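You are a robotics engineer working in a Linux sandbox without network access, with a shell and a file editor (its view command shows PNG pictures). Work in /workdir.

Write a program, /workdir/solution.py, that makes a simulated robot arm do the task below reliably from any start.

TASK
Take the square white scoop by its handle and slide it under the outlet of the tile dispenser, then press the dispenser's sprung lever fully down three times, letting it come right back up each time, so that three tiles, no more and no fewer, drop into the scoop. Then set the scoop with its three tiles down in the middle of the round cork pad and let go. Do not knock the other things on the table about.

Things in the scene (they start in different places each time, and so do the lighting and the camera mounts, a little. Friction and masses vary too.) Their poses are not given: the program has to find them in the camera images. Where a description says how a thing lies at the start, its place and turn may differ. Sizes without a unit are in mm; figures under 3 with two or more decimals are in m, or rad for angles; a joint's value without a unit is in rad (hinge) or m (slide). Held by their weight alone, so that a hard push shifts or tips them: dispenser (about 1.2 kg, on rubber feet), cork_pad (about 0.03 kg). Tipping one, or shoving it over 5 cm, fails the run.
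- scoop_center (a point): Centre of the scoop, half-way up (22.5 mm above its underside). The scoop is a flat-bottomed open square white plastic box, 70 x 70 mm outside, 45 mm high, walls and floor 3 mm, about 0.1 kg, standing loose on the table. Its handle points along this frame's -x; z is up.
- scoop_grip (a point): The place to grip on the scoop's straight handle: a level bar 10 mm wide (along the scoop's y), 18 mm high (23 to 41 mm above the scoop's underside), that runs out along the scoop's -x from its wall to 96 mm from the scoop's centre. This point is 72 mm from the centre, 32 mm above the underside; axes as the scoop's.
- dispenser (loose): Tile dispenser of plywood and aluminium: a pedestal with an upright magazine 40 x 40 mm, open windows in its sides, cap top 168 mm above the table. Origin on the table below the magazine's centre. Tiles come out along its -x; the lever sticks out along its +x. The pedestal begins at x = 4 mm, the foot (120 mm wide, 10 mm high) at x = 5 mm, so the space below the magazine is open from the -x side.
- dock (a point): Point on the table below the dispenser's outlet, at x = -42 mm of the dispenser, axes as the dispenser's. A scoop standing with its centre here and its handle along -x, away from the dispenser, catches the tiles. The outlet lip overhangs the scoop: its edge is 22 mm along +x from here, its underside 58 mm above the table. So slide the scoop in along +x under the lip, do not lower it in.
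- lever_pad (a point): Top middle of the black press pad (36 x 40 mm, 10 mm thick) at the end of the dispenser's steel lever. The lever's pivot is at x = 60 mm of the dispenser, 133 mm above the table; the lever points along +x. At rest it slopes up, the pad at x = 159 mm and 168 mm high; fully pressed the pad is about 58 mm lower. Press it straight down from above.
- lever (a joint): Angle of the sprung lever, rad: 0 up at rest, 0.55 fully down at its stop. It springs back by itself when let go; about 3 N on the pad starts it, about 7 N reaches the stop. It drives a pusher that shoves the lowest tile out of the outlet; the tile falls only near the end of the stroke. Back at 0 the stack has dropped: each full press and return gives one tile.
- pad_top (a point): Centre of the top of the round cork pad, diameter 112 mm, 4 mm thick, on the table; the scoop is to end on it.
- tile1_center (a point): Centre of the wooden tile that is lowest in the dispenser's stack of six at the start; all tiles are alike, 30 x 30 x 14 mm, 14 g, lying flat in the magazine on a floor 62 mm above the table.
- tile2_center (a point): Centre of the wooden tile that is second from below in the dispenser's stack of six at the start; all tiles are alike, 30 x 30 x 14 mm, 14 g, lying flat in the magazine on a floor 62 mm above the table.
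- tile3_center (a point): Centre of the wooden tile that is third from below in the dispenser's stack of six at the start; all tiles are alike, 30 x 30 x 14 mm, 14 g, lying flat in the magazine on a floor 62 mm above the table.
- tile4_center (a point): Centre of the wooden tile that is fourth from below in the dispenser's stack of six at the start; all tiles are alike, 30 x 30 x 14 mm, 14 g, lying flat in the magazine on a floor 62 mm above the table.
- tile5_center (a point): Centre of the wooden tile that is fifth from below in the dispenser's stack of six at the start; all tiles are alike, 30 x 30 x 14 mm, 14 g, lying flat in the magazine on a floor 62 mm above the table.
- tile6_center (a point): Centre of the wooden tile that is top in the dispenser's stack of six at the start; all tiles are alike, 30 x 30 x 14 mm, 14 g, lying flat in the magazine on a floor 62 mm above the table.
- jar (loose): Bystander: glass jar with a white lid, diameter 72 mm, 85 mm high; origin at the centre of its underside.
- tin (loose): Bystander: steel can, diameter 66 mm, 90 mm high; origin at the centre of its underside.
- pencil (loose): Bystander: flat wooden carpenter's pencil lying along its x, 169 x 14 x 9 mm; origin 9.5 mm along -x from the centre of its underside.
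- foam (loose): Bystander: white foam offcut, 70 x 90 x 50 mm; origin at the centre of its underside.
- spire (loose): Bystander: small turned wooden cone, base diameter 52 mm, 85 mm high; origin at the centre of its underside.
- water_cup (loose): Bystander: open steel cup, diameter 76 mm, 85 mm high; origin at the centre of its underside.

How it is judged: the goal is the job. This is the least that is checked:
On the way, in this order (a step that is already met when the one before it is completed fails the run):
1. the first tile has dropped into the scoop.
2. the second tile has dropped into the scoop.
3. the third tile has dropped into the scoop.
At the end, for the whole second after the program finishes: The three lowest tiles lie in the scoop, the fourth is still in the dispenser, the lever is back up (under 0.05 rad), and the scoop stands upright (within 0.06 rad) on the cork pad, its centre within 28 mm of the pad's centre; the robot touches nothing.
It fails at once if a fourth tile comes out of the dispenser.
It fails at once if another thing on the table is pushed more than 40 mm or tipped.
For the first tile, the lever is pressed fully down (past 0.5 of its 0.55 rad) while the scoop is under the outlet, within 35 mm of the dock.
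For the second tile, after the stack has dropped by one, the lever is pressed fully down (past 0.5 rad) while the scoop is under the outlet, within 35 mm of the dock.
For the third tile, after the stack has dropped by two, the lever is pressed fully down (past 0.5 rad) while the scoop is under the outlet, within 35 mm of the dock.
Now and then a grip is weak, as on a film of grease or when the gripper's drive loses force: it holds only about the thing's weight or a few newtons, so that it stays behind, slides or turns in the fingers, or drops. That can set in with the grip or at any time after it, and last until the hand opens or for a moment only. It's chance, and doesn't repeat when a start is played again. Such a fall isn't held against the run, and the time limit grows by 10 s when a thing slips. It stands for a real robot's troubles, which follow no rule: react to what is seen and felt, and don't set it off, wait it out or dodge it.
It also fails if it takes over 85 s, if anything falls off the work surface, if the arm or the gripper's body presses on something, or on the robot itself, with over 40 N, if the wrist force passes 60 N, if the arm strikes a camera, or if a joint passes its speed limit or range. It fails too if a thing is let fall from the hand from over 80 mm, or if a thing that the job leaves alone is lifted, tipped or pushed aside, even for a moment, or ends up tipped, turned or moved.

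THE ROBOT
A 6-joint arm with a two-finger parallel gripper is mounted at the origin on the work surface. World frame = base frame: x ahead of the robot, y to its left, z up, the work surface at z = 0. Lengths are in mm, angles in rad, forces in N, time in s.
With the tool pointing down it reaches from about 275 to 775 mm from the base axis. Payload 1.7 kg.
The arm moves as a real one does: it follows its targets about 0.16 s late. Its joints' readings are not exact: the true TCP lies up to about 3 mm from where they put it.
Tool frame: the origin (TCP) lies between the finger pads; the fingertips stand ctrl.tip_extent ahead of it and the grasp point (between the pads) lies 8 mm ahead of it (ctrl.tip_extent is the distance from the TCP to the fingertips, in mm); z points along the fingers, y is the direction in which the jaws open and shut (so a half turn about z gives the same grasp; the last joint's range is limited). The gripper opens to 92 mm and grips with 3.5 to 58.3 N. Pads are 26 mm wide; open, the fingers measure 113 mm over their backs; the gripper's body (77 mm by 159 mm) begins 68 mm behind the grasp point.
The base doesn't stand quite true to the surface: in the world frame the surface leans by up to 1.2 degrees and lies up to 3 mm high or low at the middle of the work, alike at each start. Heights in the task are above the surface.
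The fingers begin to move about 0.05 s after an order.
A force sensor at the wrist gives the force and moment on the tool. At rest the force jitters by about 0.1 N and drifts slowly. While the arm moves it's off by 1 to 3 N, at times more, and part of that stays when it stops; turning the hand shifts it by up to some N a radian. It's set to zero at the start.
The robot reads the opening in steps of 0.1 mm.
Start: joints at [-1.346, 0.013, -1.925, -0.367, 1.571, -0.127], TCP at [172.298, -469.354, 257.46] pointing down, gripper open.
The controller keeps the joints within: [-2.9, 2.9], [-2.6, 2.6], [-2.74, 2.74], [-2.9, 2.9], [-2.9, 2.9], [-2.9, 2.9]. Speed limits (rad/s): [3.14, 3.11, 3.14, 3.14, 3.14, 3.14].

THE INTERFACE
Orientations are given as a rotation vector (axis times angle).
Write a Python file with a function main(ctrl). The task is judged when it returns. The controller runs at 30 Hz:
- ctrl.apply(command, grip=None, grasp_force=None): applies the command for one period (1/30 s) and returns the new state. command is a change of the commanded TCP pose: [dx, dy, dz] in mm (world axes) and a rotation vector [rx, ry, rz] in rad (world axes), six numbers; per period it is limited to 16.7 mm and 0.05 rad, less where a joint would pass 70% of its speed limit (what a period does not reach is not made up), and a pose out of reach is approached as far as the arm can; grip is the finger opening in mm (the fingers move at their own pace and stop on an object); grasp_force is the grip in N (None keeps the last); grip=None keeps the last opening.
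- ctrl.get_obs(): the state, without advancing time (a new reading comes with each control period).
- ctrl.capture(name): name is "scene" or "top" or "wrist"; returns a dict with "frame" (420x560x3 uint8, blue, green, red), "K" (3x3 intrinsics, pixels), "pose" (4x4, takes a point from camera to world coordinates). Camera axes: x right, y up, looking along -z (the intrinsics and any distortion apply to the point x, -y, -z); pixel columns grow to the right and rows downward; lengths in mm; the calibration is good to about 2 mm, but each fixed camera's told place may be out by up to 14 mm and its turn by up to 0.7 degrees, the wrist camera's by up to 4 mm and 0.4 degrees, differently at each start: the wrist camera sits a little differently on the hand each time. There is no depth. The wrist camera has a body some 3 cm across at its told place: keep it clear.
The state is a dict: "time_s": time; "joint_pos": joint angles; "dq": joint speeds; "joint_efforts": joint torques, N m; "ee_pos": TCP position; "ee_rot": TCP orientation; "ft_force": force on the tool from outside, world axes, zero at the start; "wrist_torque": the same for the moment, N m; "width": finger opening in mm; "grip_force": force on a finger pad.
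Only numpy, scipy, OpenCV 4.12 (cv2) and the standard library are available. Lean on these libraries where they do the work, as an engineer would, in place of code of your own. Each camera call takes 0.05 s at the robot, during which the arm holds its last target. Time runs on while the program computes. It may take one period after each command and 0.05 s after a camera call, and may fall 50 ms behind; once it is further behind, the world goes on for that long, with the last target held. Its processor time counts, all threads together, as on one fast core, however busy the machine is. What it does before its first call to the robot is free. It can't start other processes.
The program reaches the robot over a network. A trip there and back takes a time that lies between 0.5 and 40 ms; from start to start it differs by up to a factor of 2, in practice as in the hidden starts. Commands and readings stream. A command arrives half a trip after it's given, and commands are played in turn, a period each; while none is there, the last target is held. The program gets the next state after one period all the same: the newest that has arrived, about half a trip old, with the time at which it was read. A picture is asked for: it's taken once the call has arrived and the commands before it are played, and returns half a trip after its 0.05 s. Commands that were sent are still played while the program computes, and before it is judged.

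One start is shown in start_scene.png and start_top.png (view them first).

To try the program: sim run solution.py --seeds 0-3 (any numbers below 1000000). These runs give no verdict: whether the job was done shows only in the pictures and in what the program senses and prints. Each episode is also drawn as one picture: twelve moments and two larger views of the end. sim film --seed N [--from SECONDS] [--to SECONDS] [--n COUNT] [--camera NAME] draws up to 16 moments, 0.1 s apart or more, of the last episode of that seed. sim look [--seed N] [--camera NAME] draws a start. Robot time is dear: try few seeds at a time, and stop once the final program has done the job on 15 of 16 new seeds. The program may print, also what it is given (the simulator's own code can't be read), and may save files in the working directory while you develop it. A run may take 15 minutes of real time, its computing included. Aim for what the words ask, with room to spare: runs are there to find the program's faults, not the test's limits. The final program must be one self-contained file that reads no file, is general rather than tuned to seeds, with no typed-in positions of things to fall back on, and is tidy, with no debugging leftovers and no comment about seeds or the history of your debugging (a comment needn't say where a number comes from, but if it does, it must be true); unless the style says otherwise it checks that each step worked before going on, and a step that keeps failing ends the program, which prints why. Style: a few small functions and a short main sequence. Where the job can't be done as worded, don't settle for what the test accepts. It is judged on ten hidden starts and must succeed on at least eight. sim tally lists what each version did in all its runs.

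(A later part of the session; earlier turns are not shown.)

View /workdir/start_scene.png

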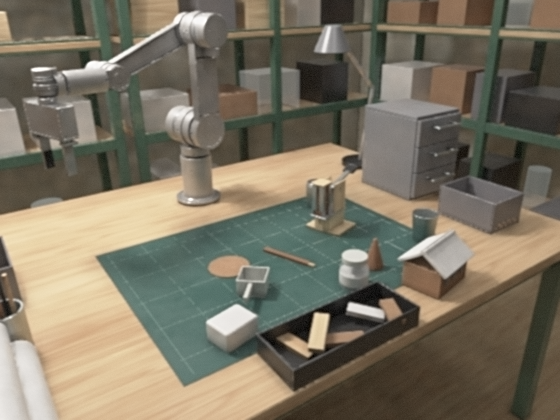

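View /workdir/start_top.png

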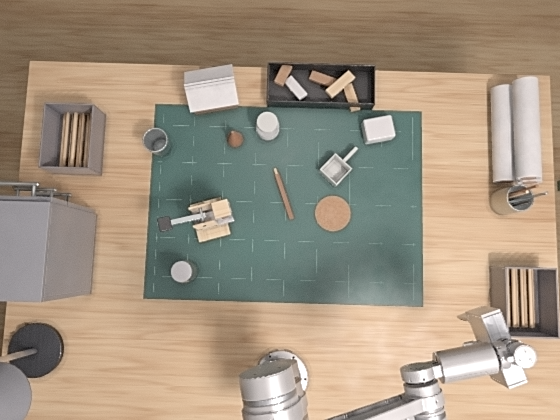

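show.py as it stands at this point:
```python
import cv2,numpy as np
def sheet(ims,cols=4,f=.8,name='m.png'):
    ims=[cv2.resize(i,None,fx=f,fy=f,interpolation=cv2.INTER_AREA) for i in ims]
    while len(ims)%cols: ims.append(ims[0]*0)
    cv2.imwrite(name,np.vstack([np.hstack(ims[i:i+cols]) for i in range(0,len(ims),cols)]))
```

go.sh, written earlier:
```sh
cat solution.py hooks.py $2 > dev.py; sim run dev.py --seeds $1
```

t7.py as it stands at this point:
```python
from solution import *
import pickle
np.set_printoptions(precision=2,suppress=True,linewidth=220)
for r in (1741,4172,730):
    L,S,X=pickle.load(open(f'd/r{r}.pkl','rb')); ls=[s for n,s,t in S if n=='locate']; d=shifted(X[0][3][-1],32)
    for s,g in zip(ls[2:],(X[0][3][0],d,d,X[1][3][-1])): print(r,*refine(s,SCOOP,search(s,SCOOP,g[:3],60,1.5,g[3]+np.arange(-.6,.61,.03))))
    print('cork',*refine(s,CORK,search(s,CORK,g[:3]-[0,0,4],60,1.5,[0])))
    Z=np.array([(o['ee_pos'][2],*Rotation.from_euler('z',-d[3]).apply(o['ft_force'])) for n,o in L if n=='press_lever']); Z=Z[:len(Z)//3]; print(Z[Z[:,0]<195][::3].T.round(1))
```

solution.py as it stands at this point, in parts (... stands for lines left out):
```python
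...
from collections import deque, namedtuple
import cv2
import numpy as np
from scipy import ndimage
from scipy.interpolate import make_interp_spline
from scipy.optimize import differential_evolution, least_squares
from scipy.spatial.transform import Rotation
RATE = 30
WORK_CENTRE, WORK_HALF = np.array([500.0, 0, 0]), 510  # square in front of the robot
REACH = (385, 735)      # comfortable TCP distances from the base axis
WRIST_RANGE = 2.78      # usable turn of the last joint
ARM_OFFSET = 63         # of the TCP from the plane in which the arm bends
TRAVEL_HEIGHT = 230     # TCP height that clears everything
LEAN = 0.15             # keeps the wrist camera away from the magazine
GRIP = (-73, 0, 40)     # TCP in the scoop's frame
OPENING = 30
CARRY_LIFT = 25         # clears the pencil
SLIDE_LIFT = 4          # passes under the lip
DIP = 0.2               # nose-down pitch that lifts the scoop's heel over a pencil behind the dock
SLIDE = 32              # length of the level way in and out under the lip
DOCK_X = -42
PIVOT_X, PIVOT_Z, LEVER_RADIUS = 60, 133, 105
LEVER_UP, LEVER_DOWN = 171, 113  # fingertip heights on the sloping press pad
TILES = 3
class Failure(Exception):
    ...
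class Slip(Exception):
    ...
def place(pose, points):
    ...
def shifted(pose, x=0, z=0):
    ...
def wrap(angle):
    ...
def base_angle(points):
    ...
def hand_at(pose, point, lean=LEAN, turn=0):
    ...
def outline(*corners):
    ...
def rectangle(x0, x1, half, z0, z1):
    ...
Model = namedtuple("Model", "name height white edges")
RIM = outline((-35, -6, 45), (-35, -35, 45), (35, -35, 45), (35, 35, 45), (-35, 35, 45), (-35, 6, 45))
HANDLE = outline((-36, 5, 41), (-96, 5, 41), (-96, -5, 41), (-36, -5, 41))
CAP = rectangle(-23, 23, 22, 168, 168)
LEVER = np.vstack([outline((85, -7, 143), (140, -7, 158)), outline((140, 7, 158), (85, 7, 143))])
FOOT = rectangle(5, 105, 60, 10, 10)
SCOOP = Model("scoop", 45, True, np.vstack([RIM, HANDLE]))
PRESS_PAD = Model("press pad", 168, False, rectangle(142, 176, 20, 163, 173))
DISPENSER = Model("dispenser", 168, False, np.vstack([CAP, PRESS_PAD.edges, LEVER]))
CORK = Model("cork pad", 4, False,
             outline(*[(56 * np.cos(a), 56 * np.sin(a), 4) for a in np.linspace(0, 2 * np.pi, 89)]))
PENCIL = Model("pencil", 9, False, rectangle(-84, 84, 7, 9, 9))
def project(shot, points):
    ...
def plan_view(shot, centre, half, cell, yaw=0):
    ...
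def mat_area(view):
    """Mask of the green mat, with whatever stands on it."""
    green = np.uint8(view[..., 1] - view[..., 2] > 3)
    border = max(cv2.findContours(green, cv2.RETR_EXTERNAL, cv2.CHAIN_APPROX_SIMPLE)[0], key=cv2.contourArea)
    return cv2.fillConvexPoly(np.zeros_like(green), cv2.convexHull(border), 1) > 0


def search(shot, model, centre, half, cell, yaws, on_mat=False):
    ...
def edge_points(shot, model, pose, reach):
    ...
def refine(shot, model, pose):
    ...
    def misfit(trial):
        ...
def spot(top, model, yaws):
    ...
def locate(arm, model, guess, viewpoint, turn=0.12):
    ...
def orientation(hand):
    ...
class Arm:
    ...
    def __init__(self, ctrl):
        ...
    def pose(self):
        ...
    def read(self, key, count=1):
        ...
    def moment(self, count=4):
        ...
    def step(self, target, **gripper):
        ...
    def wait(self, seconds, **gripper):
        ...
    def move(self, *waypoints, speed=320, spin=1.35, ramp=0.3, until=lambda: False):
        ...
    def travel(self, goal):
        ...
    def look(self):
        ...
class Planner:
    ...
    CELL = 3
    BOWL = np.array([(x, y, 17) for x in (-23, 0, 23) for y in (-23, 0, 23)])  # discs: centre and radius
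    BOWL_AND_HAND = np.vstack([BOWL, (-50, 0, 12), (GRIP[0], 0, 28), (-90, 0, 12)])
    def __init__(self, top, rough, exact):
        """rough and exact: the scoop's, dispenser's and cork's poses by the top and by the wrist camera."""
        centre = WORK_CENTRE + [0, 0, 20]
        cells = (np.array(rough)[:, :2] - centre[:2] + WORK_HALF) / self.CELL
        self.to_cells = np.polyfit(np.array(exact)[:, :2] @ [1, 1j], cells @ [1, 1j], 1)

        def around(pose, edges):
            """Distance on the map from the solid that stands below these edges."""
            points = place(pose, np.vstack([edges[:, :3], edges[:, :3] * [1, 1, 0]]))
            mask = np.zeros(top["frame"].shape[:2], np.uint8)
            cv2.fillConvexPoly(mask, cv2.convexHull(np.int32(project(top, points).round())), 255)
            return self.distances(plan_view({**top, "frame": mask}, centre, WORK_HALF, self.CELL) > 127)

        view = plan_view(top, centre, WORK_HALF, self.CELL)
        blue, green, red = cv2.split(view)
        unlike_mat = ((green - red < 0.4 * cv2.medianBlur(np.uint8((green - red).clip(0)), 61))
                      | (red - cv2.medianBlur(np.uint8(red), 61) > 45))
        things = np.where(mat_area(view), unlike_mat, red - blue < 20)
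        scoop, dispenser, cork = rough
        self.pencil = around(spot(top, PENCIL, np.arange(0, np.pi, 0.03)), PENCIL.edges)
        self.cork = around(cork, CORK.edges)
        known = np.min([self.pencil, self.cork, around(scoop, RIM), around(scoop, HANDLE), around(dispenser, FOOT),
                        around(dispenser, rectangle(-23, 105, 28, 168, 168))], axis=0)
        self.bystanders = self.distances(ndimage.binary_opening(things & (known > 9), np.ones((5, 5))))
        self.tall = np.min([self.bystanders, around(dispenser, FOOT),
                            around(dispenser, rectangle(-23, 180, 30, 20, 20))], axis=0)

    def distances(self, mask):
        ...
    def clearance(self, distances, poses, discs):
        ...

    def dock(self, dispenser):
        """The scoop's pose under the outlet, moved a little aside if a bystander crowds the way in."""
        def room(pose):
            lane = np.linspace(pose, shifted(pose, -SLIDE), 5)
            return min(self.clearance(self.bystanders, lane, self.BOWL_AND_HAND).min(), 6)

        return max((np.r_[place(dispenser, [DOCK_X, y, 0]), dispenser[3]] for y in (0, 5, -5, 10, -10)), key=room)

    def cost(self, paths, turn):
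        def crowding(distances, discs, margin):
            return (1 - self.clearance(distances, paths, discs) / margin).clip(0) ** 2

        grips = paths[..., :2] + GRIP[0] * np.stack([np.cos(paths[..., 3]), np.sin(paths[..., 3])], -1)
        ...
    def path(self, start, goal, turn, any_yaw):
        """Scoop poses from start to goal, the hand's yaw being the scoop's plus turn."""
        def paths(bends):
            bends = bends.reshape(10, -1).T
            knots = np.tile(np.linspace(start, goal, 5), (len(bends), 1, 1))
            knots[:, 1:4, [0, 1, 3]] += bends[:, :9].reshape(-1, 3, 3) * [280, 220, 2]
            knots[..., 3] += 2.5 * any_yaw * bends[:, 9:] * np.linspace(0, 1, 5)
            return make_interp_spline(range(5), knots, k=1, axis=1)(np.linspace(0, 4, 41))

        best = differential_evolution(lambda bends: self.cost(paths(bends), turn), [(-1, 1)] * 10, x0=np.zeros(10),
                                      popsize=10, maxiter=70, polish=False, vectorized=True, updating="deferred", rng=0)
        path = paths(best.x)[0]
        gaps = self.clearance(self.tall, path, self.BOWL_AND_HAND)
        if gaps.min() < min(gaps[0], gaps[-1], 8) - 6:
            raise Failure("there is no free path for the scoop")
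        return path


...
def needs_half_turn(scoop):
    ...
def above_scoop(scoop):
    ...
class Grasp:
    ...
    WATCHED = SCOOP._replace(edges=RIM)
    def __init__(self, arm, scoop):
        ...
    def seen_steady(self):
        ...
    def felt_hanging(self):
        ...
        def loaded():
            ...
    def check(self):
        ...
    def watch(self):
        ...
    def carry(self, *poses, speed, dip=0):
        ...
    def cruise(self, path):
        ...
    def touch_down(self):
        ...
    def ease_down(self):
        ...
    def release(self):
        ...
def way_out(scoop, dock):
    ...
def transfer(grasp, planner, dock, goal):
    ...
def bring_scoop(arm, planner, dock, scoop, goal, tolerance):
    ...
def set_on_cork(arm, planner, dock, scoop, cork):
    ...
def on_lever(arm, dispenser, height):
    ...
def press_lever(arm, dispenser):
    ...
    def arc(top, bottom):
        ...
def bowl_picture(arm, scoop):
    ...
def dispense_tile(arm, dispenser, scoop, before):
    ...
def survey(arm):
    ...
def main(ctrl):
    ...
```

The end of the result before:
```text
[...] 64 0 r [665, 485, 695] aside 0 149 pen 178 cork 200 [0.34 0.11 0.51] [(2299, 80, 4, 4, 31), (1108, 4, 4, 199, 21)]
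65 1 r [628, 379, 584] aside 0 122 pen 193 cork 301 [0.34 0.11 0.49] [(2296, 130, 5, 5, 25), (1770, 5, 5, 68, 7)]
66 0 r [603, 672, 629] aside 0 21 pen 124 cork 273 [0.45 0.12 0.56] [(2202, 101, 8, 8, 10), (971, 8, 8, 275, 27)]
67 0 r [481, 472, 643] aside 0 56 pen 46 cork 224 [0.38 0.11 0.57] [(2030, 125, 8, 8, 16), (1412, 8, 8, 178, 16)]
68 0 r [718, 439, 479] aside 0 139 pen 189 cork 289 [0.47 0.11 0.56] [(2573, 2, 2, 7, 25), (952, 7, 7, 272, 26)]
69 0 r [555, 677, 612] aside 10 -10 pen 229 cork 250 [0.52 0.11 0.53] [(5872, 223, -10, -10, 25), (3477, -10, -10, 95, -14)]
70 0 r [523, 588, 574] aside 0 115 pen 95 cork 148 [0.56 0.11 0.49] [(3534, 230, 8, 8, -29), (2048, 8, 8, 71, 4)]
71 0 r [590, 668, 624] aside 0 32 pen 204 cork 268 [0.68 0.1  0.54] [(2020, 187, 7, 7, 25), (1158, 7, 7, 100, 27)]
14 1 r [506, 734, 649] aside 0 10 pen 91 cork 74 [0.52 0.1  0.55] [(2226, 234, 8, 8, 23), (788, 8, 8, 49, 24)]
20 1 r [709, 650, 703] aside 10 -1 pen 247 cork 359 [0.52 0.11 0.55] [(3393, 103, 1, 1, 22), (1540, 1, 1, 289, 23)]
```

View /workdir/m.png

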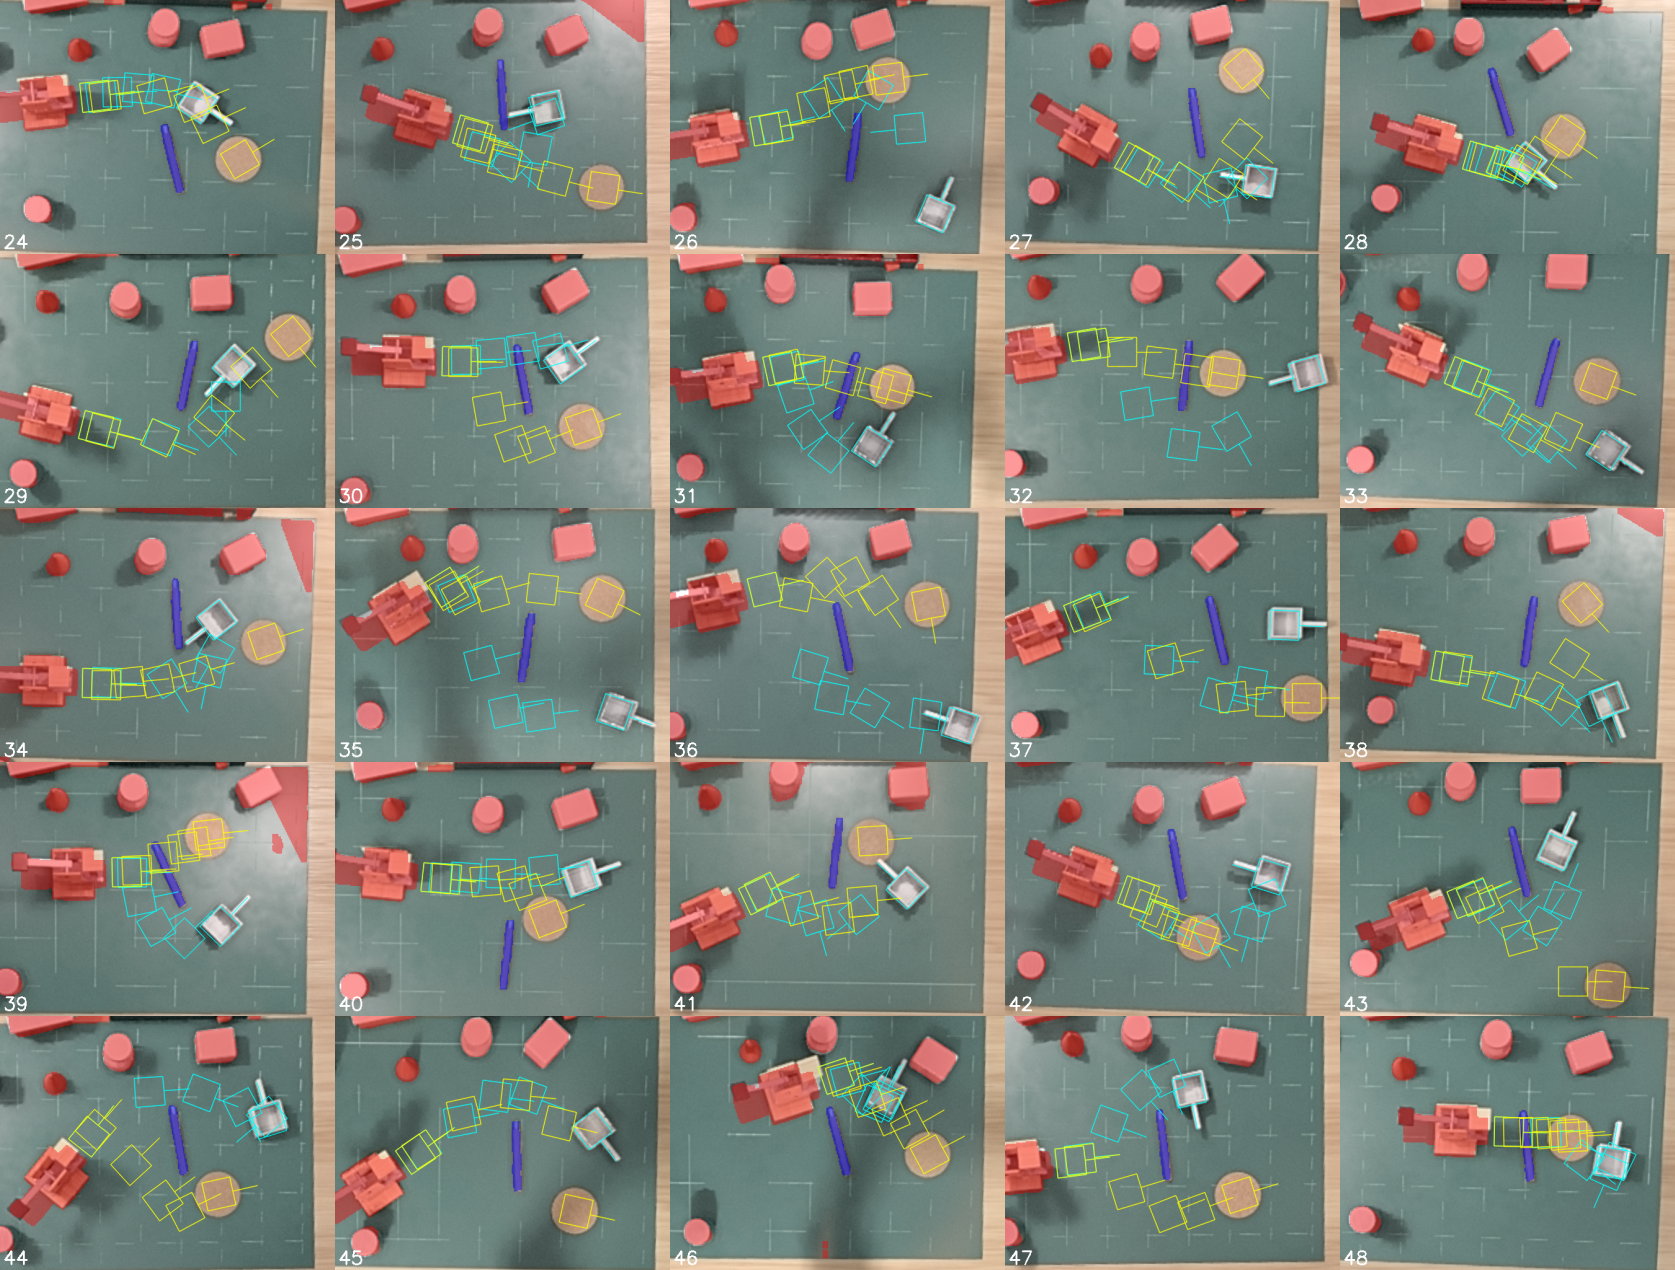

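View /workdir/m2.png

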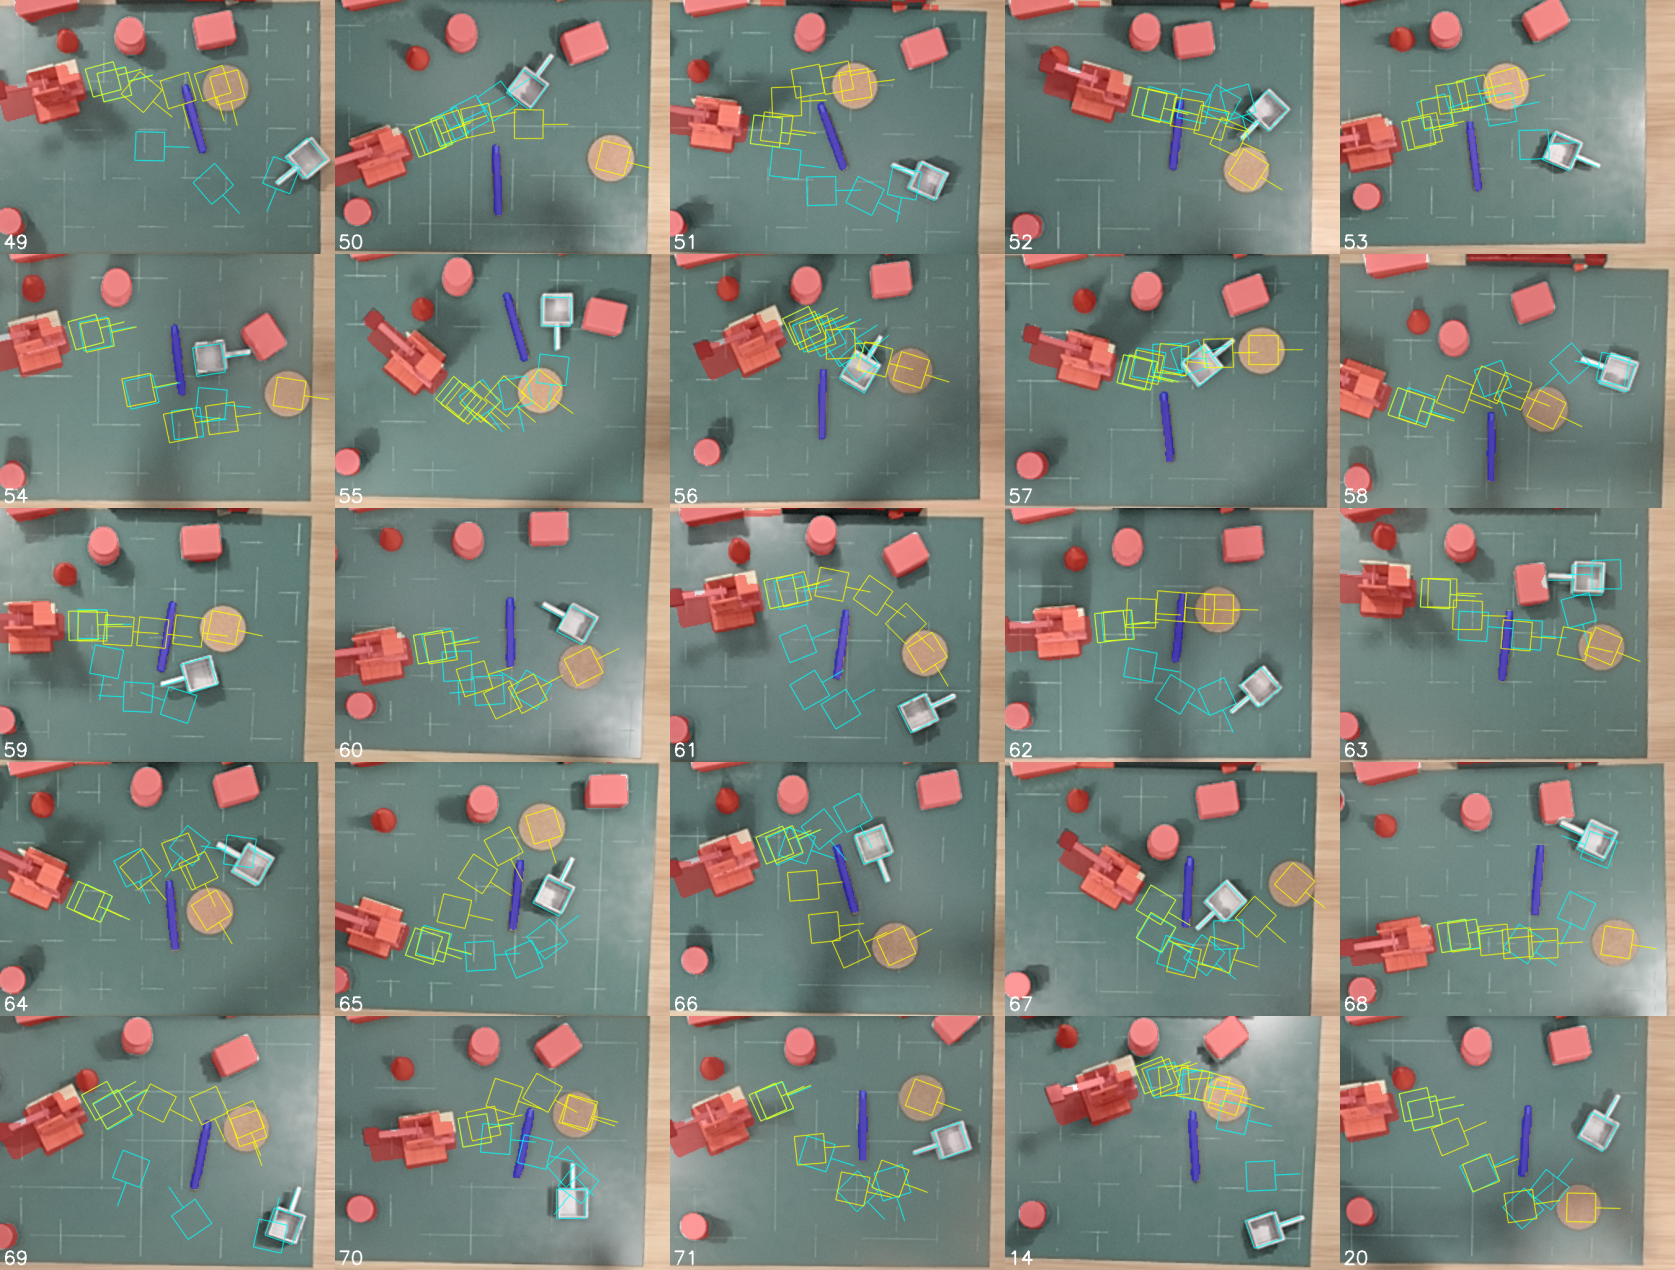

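```bash
cd /workdir; cat > ed.py <<'E'
s=open('solution.py').read()
def rep(a,b):
    global s
    assert s.count(a)==1,a
    s=s.replace(a,b); open('solution.py','w').write(s)
def block(a,b,new):
    global s
    i=s.index(a);j=s.index(b,i) if b else len(s)
    s=s[:i]+new+s[j:]; open('solution.py','w').write(s)
E
python3 - <<'E'
from ed import *
rep("cv2.convexHull(border), 1) > 0","np.int32(cv2.boxPoints(cv2.minAreaRect(border))), 1) > 0")
rep("Mask of the green mat,","Mask of the rectangular green mat,")
rep("0.4 * cv2.medianBlur(np.uint8((green - red).clip(0)), 61))","0.5 * cv2.medianBlur(np.uint8((green - red).clip(0)), 61) - 3)")
rep("61) > 45))","61) > 35))")
rep('''        return max((np.r_[place(dispenser, [DOCK_X, y, 0]), dispenser[3]] for y in (0, 5, -5, 10, -10)), key=room)
''','''        dodges = [(0, 0, 0), (0, 5, 0), (0, 9, 0), (3, 9, 0.2), (0, 13, 0), (3, 13, 0.2)]  # back, aside, turn
        return max((np.r_[place(dispenser, [DOCK_X - back, side * aside, 0]), dispenser[3] - side * turn]
                    for back, aside, turn in dodges for side in (1, -1)), key=room)
'''.replace('dodges','options'))
rep(".min(), 6)",".min(), 2)")
block('        best = differential_evolution','        path = paths(best.x)','''        rng = np.random.default_rng(0)
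        detours = np.outer(np.linspace(-1, 1, 120), [0.7, 0, 0, 1, 0, 0, 0.7, 0, 0, 0]) + rng.normal(0, 0.2, (120, 10))
        best = differential_evolution(lambda bends: self.cost(paths(bends), turn), [(-1, 1)] * 10, init=detours,
                                      maxiter=70, polish=False, vectorized=True, updating="deferred", rng=rng)
''')
E
OPENBLAS_NUM_THREADS=1 python3 t5.py | awk '{print}' | grep -E -- "-[0-9]|free|aside [1-9]"; sh go.sh 35;  sh go.sh 69; sh go.sh 63; sh go.sh 46
```

View /workdir/m.png

```text
32 0 r [629, 643, 693] aside 0 81 pen 226 cork 238 [0.47 0.13 0.46] [(2209, 193, 7, 7, 22), (2397, 7, 7, 134, -26)]
35 0 r [528, 677, 599] aside 9 13 pen 180 cork 274 [0.53 0.11 0.66] [(2048, 251, 8, 8, 22), (956, 8, 8, 57, 24)]
48 0 r [655, 583, 595] aside 0 126 pen 16 cork 55 [0.4  0.14 0.41] [(3852, 133, 10, 10, -29), (1806, 10, 10, 112, -29)]
52 0 r [582, 582, 682] aside 0 82 pen 55 cork 179 [0.51 0.11 0.33] [(3283, 152, 7, 7, -29), (2335, 7, 7, 250, -29)]
56 1 r [641, 707, 623] aside 9 4 pen 78 cork 175 [0.44 0.12 0.59] [(2292, 92, 4, 4, 23), (1242, 4, 4, 138, 26)]
63 0 r [699, 635, 734] aside 0 43 pen 166 cork 319 [0.59 0.11 0.46] [(4900, 1, 1, 7, -29), (2525, 7, 7, 127, -26)]
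68 0 r [718, 439, 479] aside 0 139 pen 189 cork 289 [0.47 0.11 0.38] [(4326, 2, 2, 7, -20), (953, 7, 7, 278, 42)]
69 0 r [555, 656, 612] aside 13 -4 pen 225 cork 246 [0.56 0.11 0.52] [(4098, 223, -3, -3, 25), (2230, -3, -3, 90, 11)]
20 1 r [709, 627, 703] aside 13 4 pen 247 cork 351 [0.57 0.11 0.58] [(2764, 103, 4, 4, 21), (1223, 4, 4, 292, 25)]
seed 35: ran (68.92 s, 2.08 s of it while the program computed)
  peaks (forces smoothed over 0.04 s; joint_speed as a share of its limit): {'wrist_N': 14.72, 'joint_speed': 0.33}
  printed:
    3.0 refine locate [ 621.59 -304.47    2.53    0.01] 0.99
    5.3 refine locate [623.5  140.63  -0.27   2.13] 0.79
    8.6 refine locate [ 350.03 -335.95    2.43    1.21] 0.88
    8.6 dock 9.0
    11.3 __init__ turn -0.00
    12.2 path 
    Setting the scoop down: it has moved in the fingers.
    15.7 ease_down 
    17.1 refine locate [ 487.43 -249.23    3.53    1.76] 0.87
    19.7 __init__ turn 0.00
    20.5 path 
    26.4 touch_down 6.2
    28.9 touch_down 5.2
    30.4 refine locate [640.43  98.02   2.12   1.93] 0.80
    31.5 refine bowl_picture [640.06  97.6    1.98   1.93] 0.84
    37.3 refine press_lever [623.51 137.13  -9.16   2.11] 0.67
    39.0 refine bowl_picture [640.05  97.8    2.98   1.93] 0.84
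    39.0 dispense_tile 903
    44.7 refine press_lever [624.71 137.62  -9.5    2.12] 0.66
    46.4 refine bowl_picture [640.07  97.84   3.09   1.93] 0.83
    46.4 dispense_tile 539
    52.2 refine press_lever [625.1  137.73 -10.11   2.12] 0.68
    53.8 refine bowl_picture [640.06  97.38   2.02   1.94] 0.83
    53.8 dispense_tile 1132
    54.9 refine locate [640.33  97.74   2.06   1.94] 0.80
    57.5 __init__ turn 0.00
    59.5 path 
    65.4 touch_down 5.2
    66.8 refine locate [ 621.8  -304.86    9.45    1.36] 0.86
    67.6 refine locate [ 624.15 -306.61    3.22    0.03] 0.86
    Done: three tiles dropped into the scoop, which stands on the cork pad.
    d/r5202.pkl 67.5583
seed 35 drawn, picture: /workdir/pics/film_6_35.png
1 run
seed 69: ran (37.55 s, 1.42 s of it while the program computed)
  peaks (forces smoothed over 0.04 s; joint_speed as a share of its limit): {'wrist_N': 13.43, 'joint_speed': 0.41}
  printed:
    3.0 refine locate [ 564.08 -257.29    4.59   -0.  ] 0.98
    5.2 refine locate [596.42 173.85   2.95   2.04] 0.66
    10.6 refine locate [ 323.98 -348.84    6.21    2.84] 1.00
    10.6 dock 13.0
    13.4 __init__ turn -6.28
    14.2 path 
    24.6 touch_down 6.5
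    27.0 touch_down 5.2
    28.5 refine locate [605.2  130.9    4.94   8.32] 0.88
    29.7 refine bowl_picture [605.3  130.39   6.22   8.32] 0.83
    36.2 refine press_lever [599.78 165.93 -26.09   2.05] 0.61
    Stopped: the lever did not come back up.
    d/r5946.pkl 36.1917
seed 69 drawn, picture: /workdir/pics/film_7_69.png
1 run
seed 63: ran (54.77 s, 1.36 s of it while the program computed)
  peaks (forces smoothed over 0.04 s; joint_speed as a share of its limit): {'wrist_N': 11.89, 'joint_speed': 0.43}
  printed:
    2.6 refine locate [ 493.64 -314.44    2.99   -0.01] 1.00
    5.2 refine locate [631.36 163.76   2.45   1.51] 0.75
    8.7 refine locate [ 656.86 -274.8     9.65   -1.62] 0.95
    8.7 dock 0.0
    11.4 __init__ turn 0.00
    Setting the scoop down: it has moved in the fingers.
    13.4 ease_down 
    14.8 refine locate [ 658.   -274.73    9.85   -1.61] 0.94
    17.4 __init__ turn 0.00
    18.3 path 
    26.6 touch_down 5.5
    29.0 touch_down 4.2
    30.5 refine locate [627.22 122.18   4.11   1.51] 0.69
    31.6 refine bowl_picture [627.28 122.57   5.2    1.51] 0.84
    37.8 refine press_lever [630.3  162.02  -4.5    1.51] 0.78
    39.4 refine bowl_picture [627.2  122.45   4.92   1.51] 0.83
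    39.4 dispense_tile 1009
    45.6 refine press_lever [629.41 161.93  -4.48   1.52] 0.80
    47.2 refine bowl_picture [627.21 122.53   5.13   1.51] 0.84
    47.2 dispense_tile 1026
    53.4 refine press_lever [635.74 170.58  20.02   1.54] 0.55
    Stopped: the lever did not come back up.
    d/r8801.pkl 53.4
seed 63 drawn, picture: /workdir/pics/film_8_63.png
1 run
seed 46: ran (61.59 s, 1.36 s of it while the program computed)
  peaks (forces smoothed over 0.04 s; joint_speed as a share of its limit): {'wrist_N': 13.57, 'joint_speed': 0.68}
  printed:
    2.4 refine locate [ 483.41 -290.64    4.29    0.01] 0.99
    4.5 refine locate [647.98  10.33   5.1    1.88] 0.69
    7.5 refine locate [ 620.94 -183.69    8.57    2.66] 0.95
    7.5 dock 0.0
    12.0 __init__ turn -3.14
    12.7 path 
    16.1 touch_down 6.2
    18.2 touch_down 5.2
    22.6 refine locate [659.07 -24.86   7.66   1.89] 0.84
    23.7 refine bowl_picture [658.47 -24.85   9.12   1.89] 0.83
    30.0 refine press_lever [650.24   7.4   -4.     1.89] 0.64
    31.6 refine bowl_picture [658.6  -24.81   8.71   1.89] 0.87
    31.6 dispense_tile 827
    37.9 refine press_lever [648.92   9.68  -2.17   1.89] 0.68
    39.5 refine bowl_picture [658.64 -24.86   8.51   1.89] 0.84
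    39.5 dispense_tile 667
    45.8 refine press_lever [650.8    7.7   -3.17   1.91] 0.64
    47.4 refine bowl_picture [658.64 -24.82   8.98   1.89] 0.84
    47.4 dispense_tile 554
    48.5 refine locate [659.08 -24.91   7.48   1.89] 0.81
    51.1 __init__ turn -0.00
    53.2 path 
    58.0 touch_down 5.2
    59.5 refine locate [ 483.03 -290.94   11.69    2.  ] 0.91
    60.2 refine locate [ 478.66 -289.01    5.08   -0.  ] 0.88
    Done: three tiles dropped into the scoop, which stands on the cork pad.
    d/r5919.pkl 60.2333
seed 46 drawn, picture: /workdir/pics/film_9_46.png
1 run
```

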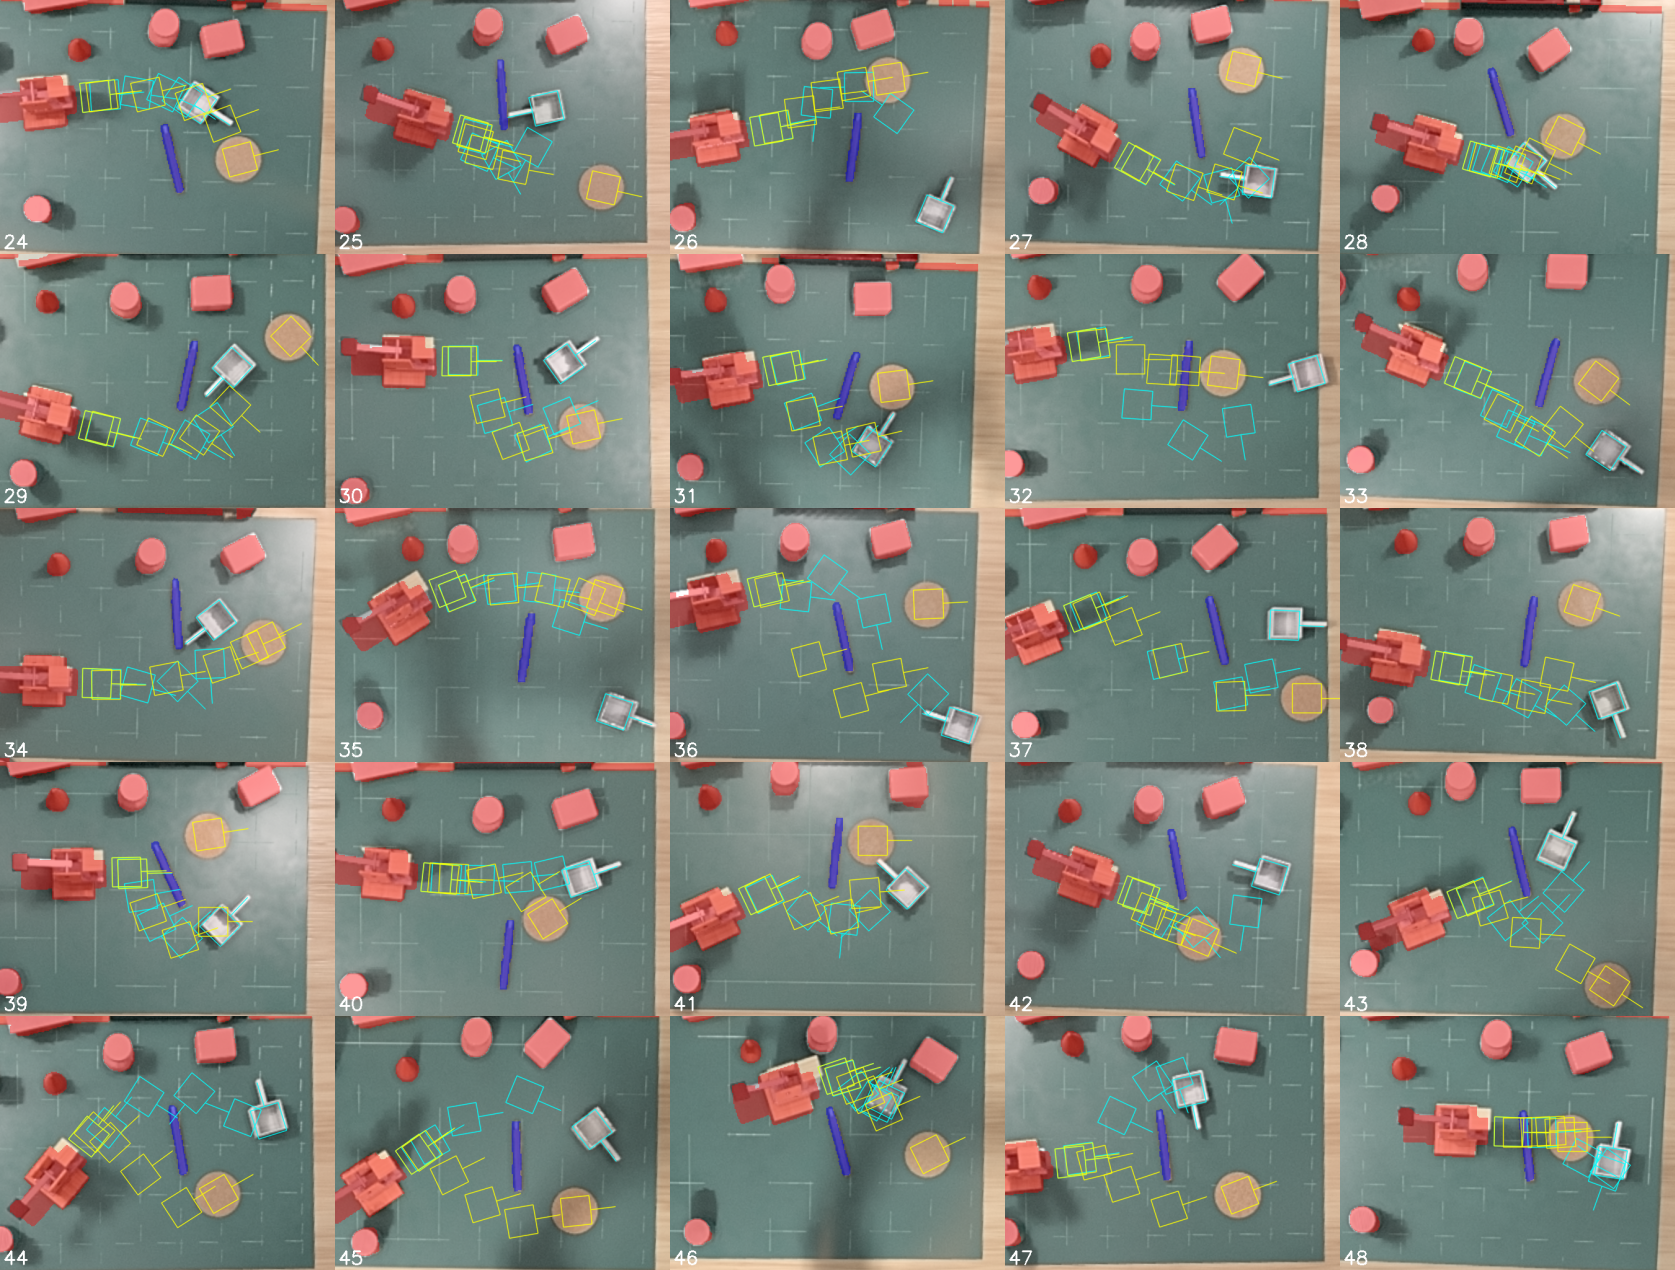

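```bash
cd /workdir; cat > t8.py <<'E'
from solution import *
from show import sheet
import pickle
np.set_printoptions(precision=2,suppress=True,linewidth=200)
ims=[]
def add(s,txt): ims.append(cv2.putText(s.copy(),txt,(5,25),0,.8,(0,255,255),2))
for r,d in((5946,[596.42,173.85,2.95,2.04]),(8801,[631.36,163.76,2.45,1.51])):
    L,S,X=pickle.load(open(f'd/r{r}.pkl','rb'))
    for n,s,t in S:
        if n=='press_lever':
            im=s['frame'].copy()
            for p in project(s,place(np.array(d),PRESS_PAD.edges[:,:3])).round().astype(int): im[p[1],p[0]]=(0,0,255)
            add(cv2.resize(im[200:340,180:366],(560,420)),f'{r} {t:.1f}')
L,S,X=pickle.load(open('d/r5946.pkl','rb'))
for n,s,t in S:
    if n!='check' and (4<t<6 or 28<t<30): add(s['frame'],f'69 {t:.1f}')
add([s for n,s,t in S if n=='check' and t<24][-1]['frame'],'69')
for r,te in((5202,15.7),(8801,13.4)):
    L,S,X=pickle.load(open(f'd/r{r}.pkl','rb'))
    for n,s,t in [x for x in S if x[2]<te+1.6][-4:]: add(s['frame'],f'{r} {n} {t:.1f}')
    print(np.array([(o['time_s'],o['ee_pos'][2],Rotation.from_rotvec(o['ee_rot']).inv().apply(o['wrist_torque'])[1],o['ft_force'][2],o['grip_force'],o['width']) for n,o in L if te-2.6<o['time_s']<te+.2])[::3].T)
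sheet(ims,4,.7)
E
python3 t8.py
```

View /workdir/m.png

```text
[[13.13 13.23 13.33 13.43 13.53 13.63 13.73 13.89 13.99 14.09 14.19 14.29 14.45 14.55 14.65 14.75 14.85 14.95 15.05 15.15 15.25 15.35 15.45 15.55 15.65 15.75 15.85]
 [70.75 69.51 68.6  68.23 68.02 67.88 67.8  67.72 67.62 67.42 67.74 67.76 67.59 67.22 66.98 67.08 66.83 64.87 62.73 60.44 58.14 55.79 52.93 50.08 47.44 45.21 43.96]
 [-0.17 -0.16 -0.17 -0.14 -0.15 -0.14 -0.14 -0.12 -0.16 -0.13 -0.15 -0.05 -0.11 -0.13 -0.14 -0.14 -0.14  0.04  0.01 -0.    0.02 -0.01  0.01 -0.01 -0.01 -0.02 -0.09]
 [-0.18 -0.8  -1.37 -1.89 -1.05  0.56 -0.98 -1.99 -0.95 -1.25 -0.73 -1.69 -1.53 -1.21 -0.8  -0.81 -0.8   1.34  1.33  0.95  1.08  1.62  1.83  1.48  1.15  4.14  1.51]
 [44.99 44.99 44.99 44.99 44.99 44.99 44.99 44.99 44.99 44.99 44.99  7.94 45.   45.   45.    8.    8.    8.    8.    8.    8.    8.    8.    8.    8.    8.    0.  ]
 [ 9.8   9.8   9.8   9.8   9.8   9.8   9.8   9.8   9.8   9.8   9.8   9.92  9.8   9.8   9.8   9.92  9.92  9.92  9.92  9.92  9.92  9.92  9.92  9.92  9.92 10.03 10.37]]
[[10.82 10.92 11.02 11.12 11.22 11.32 11.42 11.58 11.68 11.84 11.94 12.1  12.27 12.37 12.47 12.57 12.67 12.77 12.87 12.97 13.07 13.17 13.27 13.37 13.47 13.57]
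 [50.38 50.38 50.35 50.36 50.16 50.2  50.21 50.22 50.25 49.96 53.3  64.81 71.18 71.93 71.76 71.79 71.75 71.81 69.52 65.43 61.86 59.2  56.9  54.19 51.41 49.92]
 [-0.1  -0.11 -0.1  -0.11  0.04 -0.05 -0.08 -0.06 -0.13 -0.12 -0.14 -0.19 -0.18 -0.19 -0.19 -0.2  -0.19 -0.18 -0.19 -0.19 -0.19 -0.06 -0.04 -0.05 -0.04 -0.09]
 [-0.3  -0.34 -0.33 -0.1   2.19  0.95  0.32  0.38  0.13 -0.38 -1.42 -0.35 -1.19 -1.45 -1.48 -1.5  -1.47 -1.24 -1.17 -1.91 -0.97  0.91  0.53  0.61  0.1  -0.34]
 [ 0.    0.    0.    0.   44.96 44.93 39.77 38.25 38.25 38.25 38.25 45.   45.   45.   45.    8.    8.    8.    8.    8.    8.    8.    8.    8.    8.    0.  ]
 [26.79 21.2  17.1  13.11  9.8   9.8   9.8   9.8   9.8   9.8   9.8   9.8   9.8   9.8   9.8   9.92  9.92  9.92  9.92  9.92  9.92  9.92  9.92  9.92  9.92 14.36]]
```

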